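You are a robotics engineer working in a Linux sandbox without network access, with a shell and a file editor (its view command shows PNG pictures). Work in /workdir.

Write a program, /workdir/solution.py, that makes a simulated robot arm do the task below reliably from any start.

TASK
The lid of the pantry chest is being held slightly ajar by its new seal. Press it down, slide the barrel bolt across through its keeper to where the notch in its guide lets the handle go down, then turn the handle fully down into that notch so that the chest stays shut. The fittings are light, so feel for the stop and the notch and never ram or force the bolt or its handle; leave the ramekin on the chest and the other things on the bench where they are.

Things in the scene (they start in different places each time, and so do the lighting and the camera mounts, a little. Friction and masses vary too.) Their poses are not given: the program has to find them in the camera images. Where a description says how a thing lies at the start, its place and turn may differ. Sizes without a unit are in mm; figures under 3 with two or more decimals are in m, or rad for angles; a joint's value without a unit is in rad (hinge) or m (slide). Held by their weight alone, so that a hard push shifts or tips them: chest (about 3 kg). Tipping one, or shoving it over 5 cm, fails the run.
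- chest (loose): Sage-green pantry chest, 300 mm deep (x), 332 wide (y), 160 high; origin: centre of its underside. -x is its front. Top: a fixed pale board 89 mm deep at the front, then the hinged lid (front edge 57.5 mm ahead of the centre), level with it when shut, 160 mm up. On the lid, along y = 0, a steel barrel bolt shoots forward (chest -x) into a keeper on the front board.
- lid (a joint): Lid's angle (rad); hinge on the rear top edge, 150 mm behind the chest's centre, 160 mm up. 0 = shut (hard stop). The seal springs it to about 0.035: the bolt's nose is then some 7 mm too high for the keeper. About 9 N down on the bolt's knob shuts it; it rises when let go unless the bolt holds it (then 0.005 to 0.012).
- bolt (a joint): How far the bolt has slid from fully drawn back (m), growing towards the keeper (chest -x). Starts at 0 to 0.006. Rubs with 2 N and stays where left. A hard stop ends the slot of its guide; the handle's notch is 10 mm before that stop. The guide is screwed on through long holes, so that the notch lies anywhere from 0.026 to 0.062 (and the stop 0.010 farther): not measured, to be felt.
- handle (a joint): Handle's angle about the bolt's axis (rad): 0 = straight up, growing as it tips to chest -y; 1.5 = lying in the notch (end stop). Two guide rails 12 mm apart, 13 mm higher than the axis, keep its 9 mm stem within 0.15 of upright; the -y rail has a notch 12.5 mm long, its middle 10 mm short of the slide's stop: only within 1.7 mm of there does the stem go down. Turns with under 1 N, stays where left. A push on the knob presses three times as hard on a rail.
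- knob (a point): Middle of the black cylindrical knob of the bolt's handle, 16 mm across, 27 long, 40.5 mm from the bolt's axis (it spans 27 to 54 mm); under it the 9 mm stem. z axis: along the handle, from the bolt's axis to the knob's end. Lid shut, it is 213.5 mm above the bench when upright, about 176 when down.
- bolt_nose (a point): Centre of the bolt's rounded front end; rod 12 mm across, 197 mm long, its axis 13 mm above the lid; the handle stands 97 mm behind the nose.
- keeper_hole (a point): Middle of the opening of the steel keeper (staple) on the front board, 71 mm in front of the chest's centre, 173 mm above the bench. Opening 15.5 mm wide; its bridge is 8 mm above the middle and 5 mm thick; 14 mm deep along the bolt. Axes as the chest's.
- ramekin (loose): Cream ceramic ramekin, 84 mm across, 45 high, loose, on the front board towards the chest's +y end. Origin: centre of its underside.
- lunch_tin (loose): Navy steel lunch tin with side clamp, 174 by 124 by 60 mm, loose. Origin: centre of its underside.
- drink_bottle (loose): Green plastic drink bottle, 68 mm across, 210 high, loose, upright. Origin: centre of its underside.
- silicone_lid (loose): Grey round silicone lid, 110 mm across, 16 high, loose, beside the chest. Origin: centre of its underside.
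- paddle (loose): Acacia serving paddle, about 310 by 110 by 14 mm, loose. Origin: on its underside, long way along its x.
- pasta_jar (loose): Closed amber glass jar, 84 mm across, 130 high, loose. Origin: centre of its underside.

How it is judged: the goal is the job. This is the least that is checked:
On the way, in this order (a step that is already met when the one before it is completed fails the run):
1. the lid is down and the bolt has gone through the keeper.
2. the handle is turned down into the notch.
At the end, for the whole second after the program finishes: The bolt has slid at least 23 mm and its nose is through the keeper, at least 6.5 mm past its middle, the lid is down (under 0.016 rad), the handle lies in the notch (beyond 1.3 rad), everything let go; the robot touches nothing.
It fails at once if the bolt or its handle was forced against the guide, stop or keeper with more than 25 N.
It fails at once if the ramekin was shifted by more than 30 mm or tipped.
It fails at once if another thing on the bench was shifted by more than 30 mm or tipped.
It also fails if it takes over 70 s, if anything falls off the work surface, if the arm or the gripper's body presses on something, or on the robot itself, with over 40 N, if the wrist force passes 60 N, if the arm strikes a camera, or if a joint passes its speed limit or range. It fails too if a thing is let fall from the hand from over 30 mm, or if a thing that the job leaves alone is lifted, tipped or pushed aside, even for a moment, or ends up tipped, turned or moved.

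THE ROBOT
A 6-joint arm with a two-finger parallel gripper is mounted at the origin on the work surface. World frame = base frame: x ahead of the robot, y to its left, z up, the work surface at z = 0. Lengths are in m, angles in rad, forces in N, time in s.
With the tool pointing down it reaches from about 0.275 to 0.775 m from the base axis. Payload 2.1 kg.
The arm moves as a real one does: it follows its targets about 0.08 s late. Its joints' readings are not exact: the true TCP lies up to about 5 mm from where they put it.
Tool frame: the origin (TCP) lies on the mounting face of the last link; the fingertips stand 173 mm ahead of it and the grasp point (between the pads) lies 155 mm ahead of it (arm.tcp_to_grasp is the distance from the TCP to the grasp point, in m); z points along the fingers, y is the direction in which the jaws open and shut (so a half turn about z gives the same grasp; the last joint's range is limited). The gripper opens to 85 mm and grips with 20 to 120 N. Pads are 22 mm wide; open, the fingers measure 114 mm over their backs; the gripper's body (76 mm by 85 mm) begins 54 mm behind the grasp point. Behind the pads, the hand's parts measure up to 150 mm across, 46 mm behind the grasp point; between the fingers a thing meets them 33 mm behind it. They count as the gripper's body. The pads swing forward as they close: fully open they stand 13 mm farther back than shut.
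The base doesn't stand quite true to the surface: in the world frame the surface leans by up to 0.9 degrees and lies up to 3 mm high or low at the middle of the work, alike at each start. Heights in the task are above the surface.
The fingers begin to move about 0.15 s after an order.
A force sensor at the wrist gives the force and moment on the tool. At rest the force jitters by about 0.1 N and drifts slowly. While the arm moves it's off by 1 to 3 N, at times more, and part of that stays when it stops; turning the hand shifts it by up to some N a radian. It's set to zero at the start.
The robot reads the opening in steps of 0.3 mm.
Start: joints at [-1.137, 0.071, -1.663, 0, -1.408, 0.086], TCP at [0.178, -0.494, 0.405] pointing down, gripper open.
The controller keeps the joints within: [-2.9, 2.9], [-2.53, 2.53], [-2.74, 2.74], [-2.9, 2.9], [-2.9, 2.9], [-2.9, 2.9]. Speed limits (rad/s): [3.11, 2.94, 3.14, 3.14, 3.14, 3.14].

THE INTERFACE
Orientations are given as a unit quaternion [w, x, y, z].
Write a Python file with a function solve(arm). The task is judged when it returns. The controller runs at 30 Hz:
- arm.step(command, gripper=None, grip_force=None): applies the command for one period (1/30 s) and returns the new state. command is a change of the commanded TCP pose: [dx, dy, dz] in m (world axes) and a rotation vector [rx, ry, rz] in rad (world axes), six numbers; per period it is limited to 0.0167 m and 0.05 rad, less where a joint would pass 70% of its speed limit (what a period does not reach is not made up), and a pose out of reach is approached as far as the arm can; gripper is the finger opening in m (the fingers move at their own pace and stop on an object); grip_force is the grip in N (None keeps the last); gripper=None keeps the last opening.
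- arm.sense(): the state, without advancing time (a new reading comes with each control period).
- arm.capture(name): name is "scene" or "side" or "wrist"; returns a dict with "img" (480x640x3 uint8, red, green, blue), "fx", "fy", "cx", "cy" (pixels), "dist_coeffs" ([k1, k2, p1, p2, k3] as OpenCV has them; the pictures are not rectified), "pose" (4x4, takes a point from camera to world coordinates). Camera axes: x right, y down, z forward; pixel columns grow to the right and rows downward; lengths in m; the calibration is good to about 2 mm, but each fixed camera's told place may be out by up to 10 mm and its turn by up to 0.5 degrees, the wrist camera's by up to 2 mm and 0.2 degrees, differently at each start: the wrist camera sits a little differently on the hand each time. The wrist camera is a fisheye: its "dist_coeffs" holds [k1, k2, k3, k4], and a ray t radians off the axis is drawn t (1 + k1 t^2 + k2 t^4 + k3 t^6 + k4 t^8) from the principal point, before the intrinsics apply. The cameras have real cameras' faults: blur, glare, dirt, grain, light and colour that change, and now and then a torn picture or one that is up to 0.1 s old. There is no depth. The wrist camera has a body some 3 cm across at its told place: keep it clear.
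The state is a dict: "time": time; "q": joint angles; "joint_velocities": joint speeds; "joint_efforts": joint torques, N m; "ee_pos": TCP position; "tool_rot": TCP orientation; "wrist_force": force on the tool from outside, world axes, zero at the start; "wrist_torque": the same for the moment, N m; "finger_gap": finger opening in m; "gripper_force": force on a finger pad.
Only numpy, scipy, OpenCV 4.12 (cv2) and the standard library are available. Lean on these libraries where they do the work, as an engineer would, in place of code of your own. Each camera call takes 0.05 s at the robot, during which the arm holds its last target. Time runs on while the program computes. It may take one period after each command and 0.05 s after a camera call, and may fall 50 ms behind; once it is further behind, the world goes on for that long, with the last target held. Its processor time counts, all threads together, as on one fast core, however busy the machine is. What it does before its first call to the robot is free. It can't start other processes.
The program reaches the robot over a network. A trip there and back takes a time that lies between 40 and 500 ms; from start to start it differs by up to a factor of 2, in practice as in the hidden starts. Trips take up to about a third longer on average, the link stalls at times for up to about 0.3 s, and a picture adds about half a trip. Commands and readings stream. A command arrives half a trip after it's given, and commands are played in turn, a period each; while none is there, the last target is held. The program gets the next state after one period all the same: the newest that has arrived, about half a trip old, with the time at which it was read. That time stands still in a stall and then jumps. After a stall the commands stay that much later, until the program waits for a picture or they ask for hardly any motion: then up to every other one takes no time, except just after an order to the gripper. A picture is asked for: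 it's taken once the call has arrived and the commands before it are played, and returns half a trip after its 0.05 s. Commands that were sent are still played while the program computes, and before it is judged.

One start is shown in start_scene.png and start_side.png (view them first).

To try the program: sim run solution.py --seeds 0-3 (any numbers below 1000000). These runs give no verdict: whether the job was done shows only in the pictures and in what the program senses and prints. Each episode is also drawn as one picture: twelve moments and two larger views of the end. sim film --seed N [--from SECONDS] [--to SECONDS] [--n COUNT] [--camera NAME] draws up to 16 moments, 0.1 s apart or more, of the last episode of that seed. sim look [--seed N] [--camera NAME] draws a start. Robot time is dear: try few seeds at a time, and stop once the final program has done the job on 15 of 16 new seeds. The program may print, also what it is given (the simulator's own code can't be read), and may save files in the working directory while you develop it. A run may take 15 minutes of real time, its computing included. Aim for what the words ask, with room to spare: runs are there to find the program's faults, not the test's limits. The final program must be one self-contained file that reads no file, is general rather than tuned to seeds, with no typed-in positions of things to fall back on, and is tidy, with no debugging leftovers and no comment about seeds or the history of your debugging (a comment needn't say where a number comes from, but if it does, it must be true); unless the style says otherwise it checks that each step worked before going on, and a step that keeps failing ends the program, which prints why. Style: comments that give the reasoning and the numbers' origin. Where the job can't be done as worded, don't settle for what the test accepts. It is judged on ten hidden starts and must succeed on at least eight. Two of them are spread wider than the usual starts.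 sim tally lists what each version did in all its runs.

View /workdir/start_scene.png

View /workdir/start_side.png

```bash
cd /workdir; ls -la; sim --help; sim run --help; sim look --help; sim film --help; nproc; python3 -V
```

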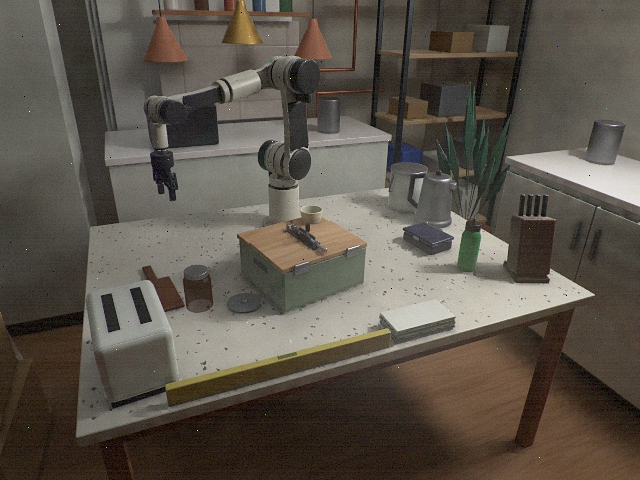

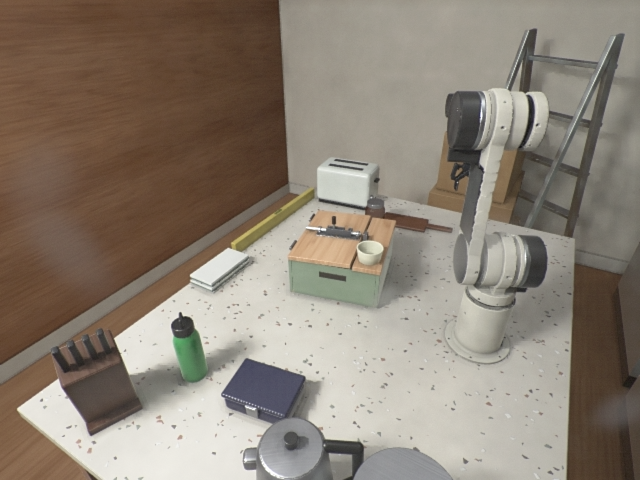

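```text
total 952
drwxr-xr-x  3 agent agent   4096 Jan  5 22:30 .
drwxr-xr-x 23 root  root    4096 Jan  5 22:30 ..
drwxr-xr-x  2 agent agent   4096 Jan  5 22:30 pics
-rw-r--r--  1 agent agent 567994 Jan  1  1970 start_scene.png
-rw-r--r--  1 agent agent 390178 Jan  1  1970 start_side.png
usage: sim [-h] {run,look,film,tally} ...

positional arguments:
  {run,look,film,tally}

options:
  -h, --help            show this help message and exit
usage: sim run [-h] [--seeds SEEDS] [--film] program

positional arguments:
  program

options:
  -h, --help     show this help message and exit
  --seeds SEEDS
  --film
usage: sim look [-h] [--seed SEED] [--camera CAMERA]

options:
  -h, --help       show this help message and exit
  --seed SEED
  --camera CAMERA
usage: sim film [-h] [--seed SEED] [--from START] [--to STOP] [--n N]
                [--camera CAMERA]

options:
  -h, --help       show this help message and exit
  --seed SEED
  --from START
  --to STOP
  --n N
  --camera CAMERA
4
Python 3.13.15
```

```bash
cd /workdir; for s in 1 2 3 4; do sim look --seed $s; done; sim look --seed 1 --camera wrist; ls pics; python3 -c "import cv2,scipy,matplotlib"
```

```text
picture: /workdir/pics/look_1.png
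picture: /workdir/pics/look_2.png
picture: /workdir/pics/look_3.png
picture: /workdir/pics/look_4.png
picture: /workdir/pics/look_5.png
look_1.png
look_2.png
look_3.png
look_4.png
look_5.png
Traceback (most recent call last):
  File "<string>", line 1, in <module>
    import cv2,scipy,matplotlib
ModuleNotFoundError: No module named 'matplotlib'
```

```bash
cd /workdir; python3 -c "
import cv2,numpy as np
I=[cv2.imread(f'pics/look_{i}.png') for i in range(1,6)]
print([i.shape for i in I])
cv2.imwrite('m.png',np.vstack([np.hstack(I[:2]),np.hstack(I[2:4])]))"
```

View /workdir/m.png

View /workdir/pics/look_5.png

```text
[(480, 640, 3), (480, 640, 3), (480, 640, 3), (480, 640, 3), (480, 640, 3)]
```

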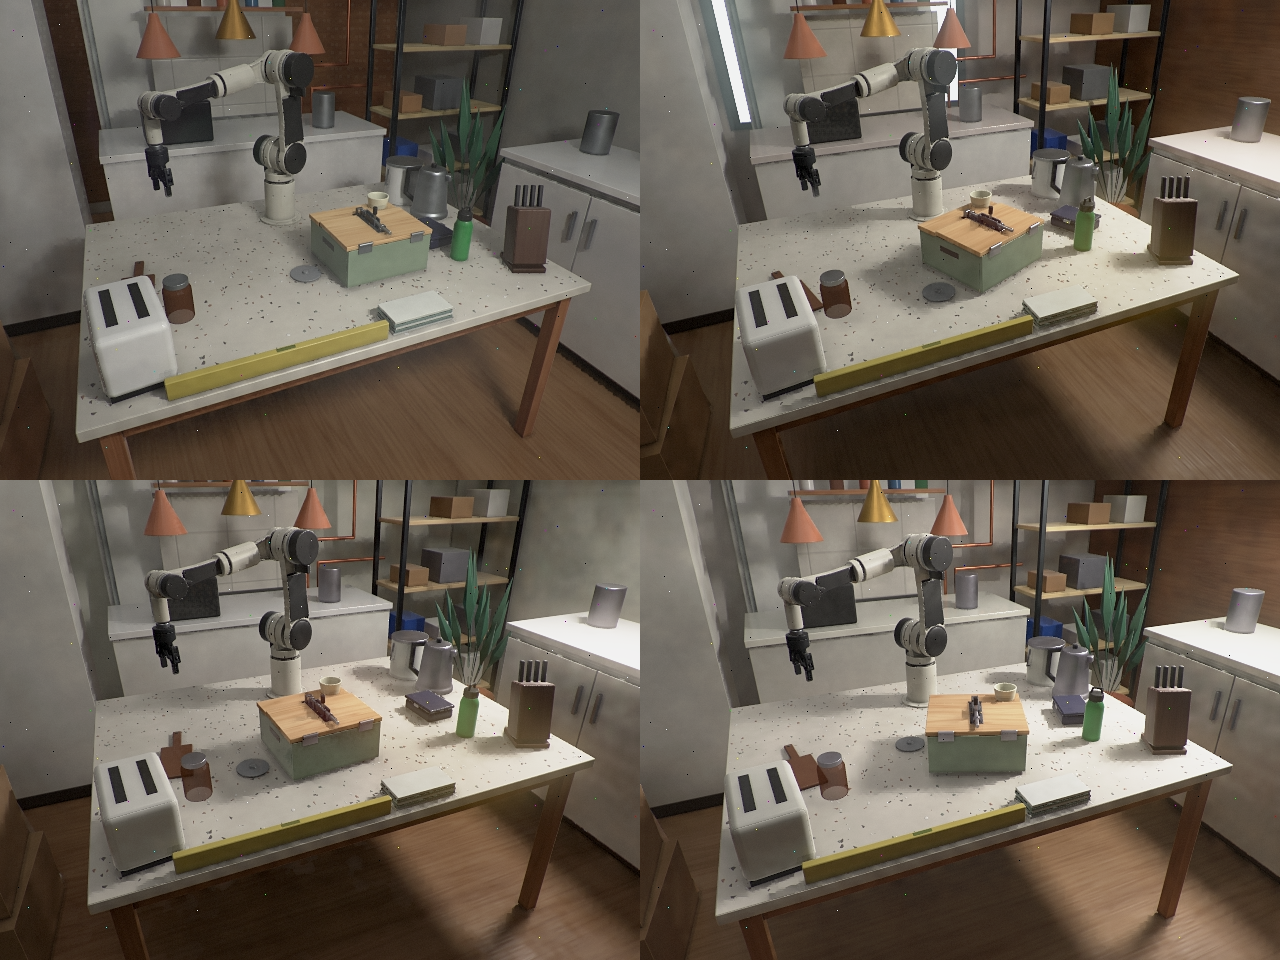

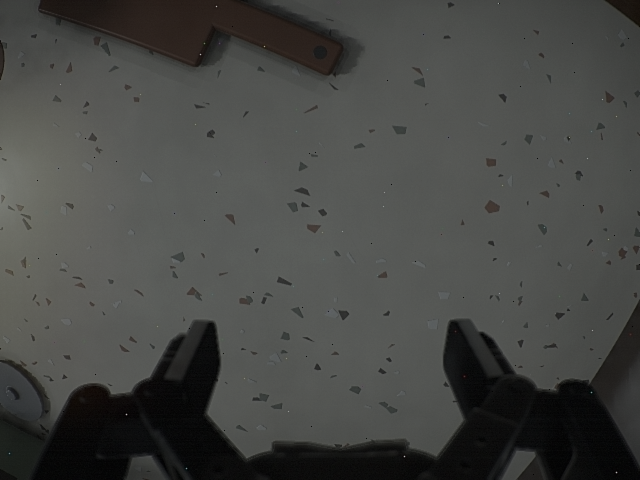

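```bash
cd /workdir; mkdir -p d; cat > probe.py <<'E'
import numpy as np, cv2, pickle, time
from scipy.spatial.transform import Rotation as R
def solve(arm):
    np.set_printoptions(precision=4,suppress=True)
    s=arm.sense(); print(s, arm.tcp_to_grasp, [a for a in dir(arm) if a[0]!='_'])
    out=[]
    for n in ['scene','side','wrist']:
        c=arm.capture(n); out.append((n,c,arm.sense())); print(n,arm.sense()['time'],{k:v for k,v in c.items() if k!='img'})
    p=np.array(s['ee_pos']); r=R.from_quat(s['tool_rot'],scalar_first=True)
    print(r.as_matrix())
    T=np.eye(4);T[:3,:3]=r.as_matrix();T[:3,3]=p
    print(np.linalg.inv(T)@c['pose'])
    log=[]
    def go(P,Rr,T):
        nonlocal p,r
        n=int(T*30); p0=p.copy(); rv=(Rr*r.inv()).as_rotvec(); u0=0
        for i in range(1,n+21):
            t=min(1,i/n); u=t*t*(3-2*t)
            s=arm.step(np.r_[(P-p0)*(u-u0),rv*(u-u0)]); u0=u
            log.append((p0+(P-p0)*u,s))
        p=np.array(P);r=Rr
        print(s['time'],s['ee_pos']-p,s['q'],s['wrist_force'],s['wrist_torque'])
    r1=R.from_rotvec([0,0,1.223])*r
    go(np.array([.42,0,.56]),r1,3)
    out.append(('wrist',arm.capture('wrist'),arm.sense()))
    go(np.array([.5,0,.47]),r1,1.5)
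    out.append(('wrist',arm.capture('wrist'),arm.sense()))
    pickle.dump((out,log),open('d/p_%d.pkl'%(out[0][1]['img'].sum()%100000),'wb'))
E
sim run probe.py --seeds 0-1; ls d
```

```text
seed 0: ran (8.22 s)
  peaks (forces smoothed over 0.04 s; joint_speed as a share of its limit): {'wrist_N': 0.43, 'joint_speed': 0.23}
  printed:
    {'time': 0.0, 'q': array([-1.1375,  0.0709, -1.6633,  0.0001, -1.4077,  0.0865]), 'joint_velocities': array([ 0.002 , -0.0011, -0.0037, -0.0018, -0.0029,  0.0002]), 'joint_efforts': array([ -0.0739, -23.9263,  24.0124,  -0.7864,   0.0178,   0.0033]), 'ee_pos': array([ 0.1785, -0.4938,  0.4045]), 'tool_rot': array([-0.0001,  0.8185, -0.5745, -0.0001]), 'wrist_force': array([0., 0., 0.]), 'wrist_torque': array([-0.    , -0.0005,  0.0003]), 'gripper_force': 0.0, 'finger_gap': 0.085324} 0.1547 ['Unreachable', 'capture', 'sense', 'step', 'tcp_to_grasp']
    scene 0.15 {'fx': 463.7066666666666, 'fy': 463.8733333333333, 'cx': 321.42, 'cy': 239.59333333333333, 'dist_coeffs': array([ 0.0087, -0.0566, -0.0003,  0.0001,  0.0376]), 'pose': array([[ 0.3848,  0.4218, -0.821 ,  1.8227],
           [ 0.9229, -0.1625,  0.3491, -0.5851],
           [ 0.0138, -0.892 , -0.4518,  0.8562],
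           [ 0.    ,  0.    ,  0.    ,  1.    ]])}
    side 0.3833 {'fx': 392.7, 'fy': 392.06, 'cx': 324.58, 'cy': 242.39, 'dist_coeffs': array([-0.054 ,  0.0604, -0.0001,  0.0004, -0.0197]), 'pose': array([[-0.8619, -0.2756,  0.4256, -0.0188],
           [-0.5068,  0.4433, -0.7394,  0.9322],
           [ 0.0152, -0.853 , -0.5218,  0.8289],
           [ 0.    ,  0.    ,  0.    ,  1.    ]])}
    wrist 0.5917 {'fx': 419.3, 'fy': 419.0, 'cx': 319.5, 'cy': 239.5, 'dist_coeffs': array([-0.012,  0.   ,  0.   ,  0.   ]), 'pose': array([[-0.9406, -0.3211, -0.1098,  0.2122],
           [-0.3394,  0.8894,  0.3064, -0.5699],
           [-0.0007,  0.3254, -0.9456,  0.3735],
           [ 0.    ,  0.    ,  0.    ,  1.    ]])}
    [[ 0.3399 -0.9405 -0.0001]
     [-0.9405 -0.3399  0.0004]
     [-0.0004 -0.     -1.    ]]
    [[-0.0005 -0.9457 -0.3251  0.0831]
     [ 1.     -0.0003 -0.0008 -0.0058]
     [ 0.0007 -0.3251  0.9457  0.031 ]
     [ 0.      0.      0.      1.    ]]
    4.2333 [-0.0001 -0.      0.0002] [ 0.1081 -0.2364 -1.6437  0.0001 -1.7343  0.1092] [-8.4143 -3.7953 -0.2409] [-0.1304  0.2867  0.067 ]
    6.6417 [0.     0.     0.0001] [ 0.0909 -0.0202 -1.6255 -0.     -1.5365  0.0919] [-8.3325 -3.6357 -0.2885] [-0.1217  0.2824  0.0732]
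seed 1: ran (8.04 s)
  peaks (forces smoothed over 0.04 s; joint_speed as a share of its limit): {'wrist_N': 0.8, 'joint_speed': 0.23}
  printed:
    {'time': 0.0, 'q': array([-1.1375,  0.071 , -1.6633,  0.0001, -1.4077,  0.0865]), 'joint_velocities': array([-0.0004,  0.0006, -0.0032, -0.0005,  0.0039,  0.0033]), 'joint_efforts': array([ -0.0721, -23.9372,  24.0165,  -0.7851,   0.0269,   0.0077]), 'ee_pos': array([ 0.1785, -0.4938,  0.4045]), 'tool_rot': array([-0.0001,  0.8185, -0.5745, -0.0002]), 'wrist_force': array([0., 0., 0.]), 'wrist_torque': array([0.0061, 0.0041, 0.0023]), 'gripper_force': 0.0, 'finger_gap': 0.085324} 0.1547 ['Unreachable', 'capture', 'sense', 'step', 'tcp_to_grasp']
    scene 0.1333 {'fx': 463.7066666666666, 'fy': 463.8733333333333, 'cx': 321.42, 'cy': 239.59333333333333, 'dist_coeffs': array([ 0.0087, -0.0566, -0.0003,  0.0001,  0.0376]), 'pose': array([[ 0.3974,  0.4065, -0.8227,  1.8271],
           [ 0.9175, -0.1584,  0.3649, -0.605 ],
           [ 0.018 , -0.8998, -0.4359,  0.8138],
           [ 0.    ,  0.    ,  0.    ,  1.    ]])}
    side 0.3167 {'fx': 392.7, 'fy': 392.06, 'cx': 324.58, 'cy': 242.39, 'dist_coeffs': array([-0.054 ,  0.0604, -0.0001,  0.0004, -0.0197]), 'pose': array([[-0.875 , -0.2398,  0.4206, -0.0191],
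           [-0.4838,  0.468 , -0.7396,  0.9459],
           [-0.0195, -0.8506, -0.5255,  0.8439],
           [ 0.    ,  0.    ,  0.    ,  1.    ]])}
    wrist 0.5083 {'fx': 419.3, 'fy': 419.0, 'cx': 319.5, 'cy': 239.5, 'dist_coeffs': array([-0.012,  0.   ,  0.   ,  0.   ]), 'pose': array([[-0.9406, -0.3211, -0.1098,  0.2122],
           [-0.3394,  0.8894,  0.3064, -0.5699],
           [-0.0007,  0.3254, -0.9456,  0.3735],
           [ 0.    ,  0.    ,  0.    ,  1.    ]])}
    [[ 0.3399 -0.9405 -0.0001]
     [-0.9405 -0.3399  0.0004]
     [-0.0004 -0.     -1.    ]]
    [[-0.0005 -0.9457 -0.3251  0.0831]
     [ 1.     -0.0002 -0.0008 -0.0058]
     [ 0.0007 -0.3251  0.9457  0.031 ]
     [ 0.      0.      0.      1.    ]]
    4.175 [-0.0001 -0.      0.0003] [ 0.1081 -0.2364 -1.6436  0.0001 -1.7343  0.1092] [ 1.8569  6.1473 -0.424 ] [ 0.034  -0.0056  0.1054]
    6.525 [0.     0.     0.0001] [ 0.0909 -0.0203 -1.6255 -0.     -1.5365  0.0918] [1.7332 5.9188 0.0255] [ 0.0295 -0.0124  0.1029]
seed 0 drawn, picture: /workdir/pics/film_2_0.png
seed 1 drawn, picture: /workdir/pics/film_2_1.png
2 run
p_71216.pkl
p_90508.pkl
```

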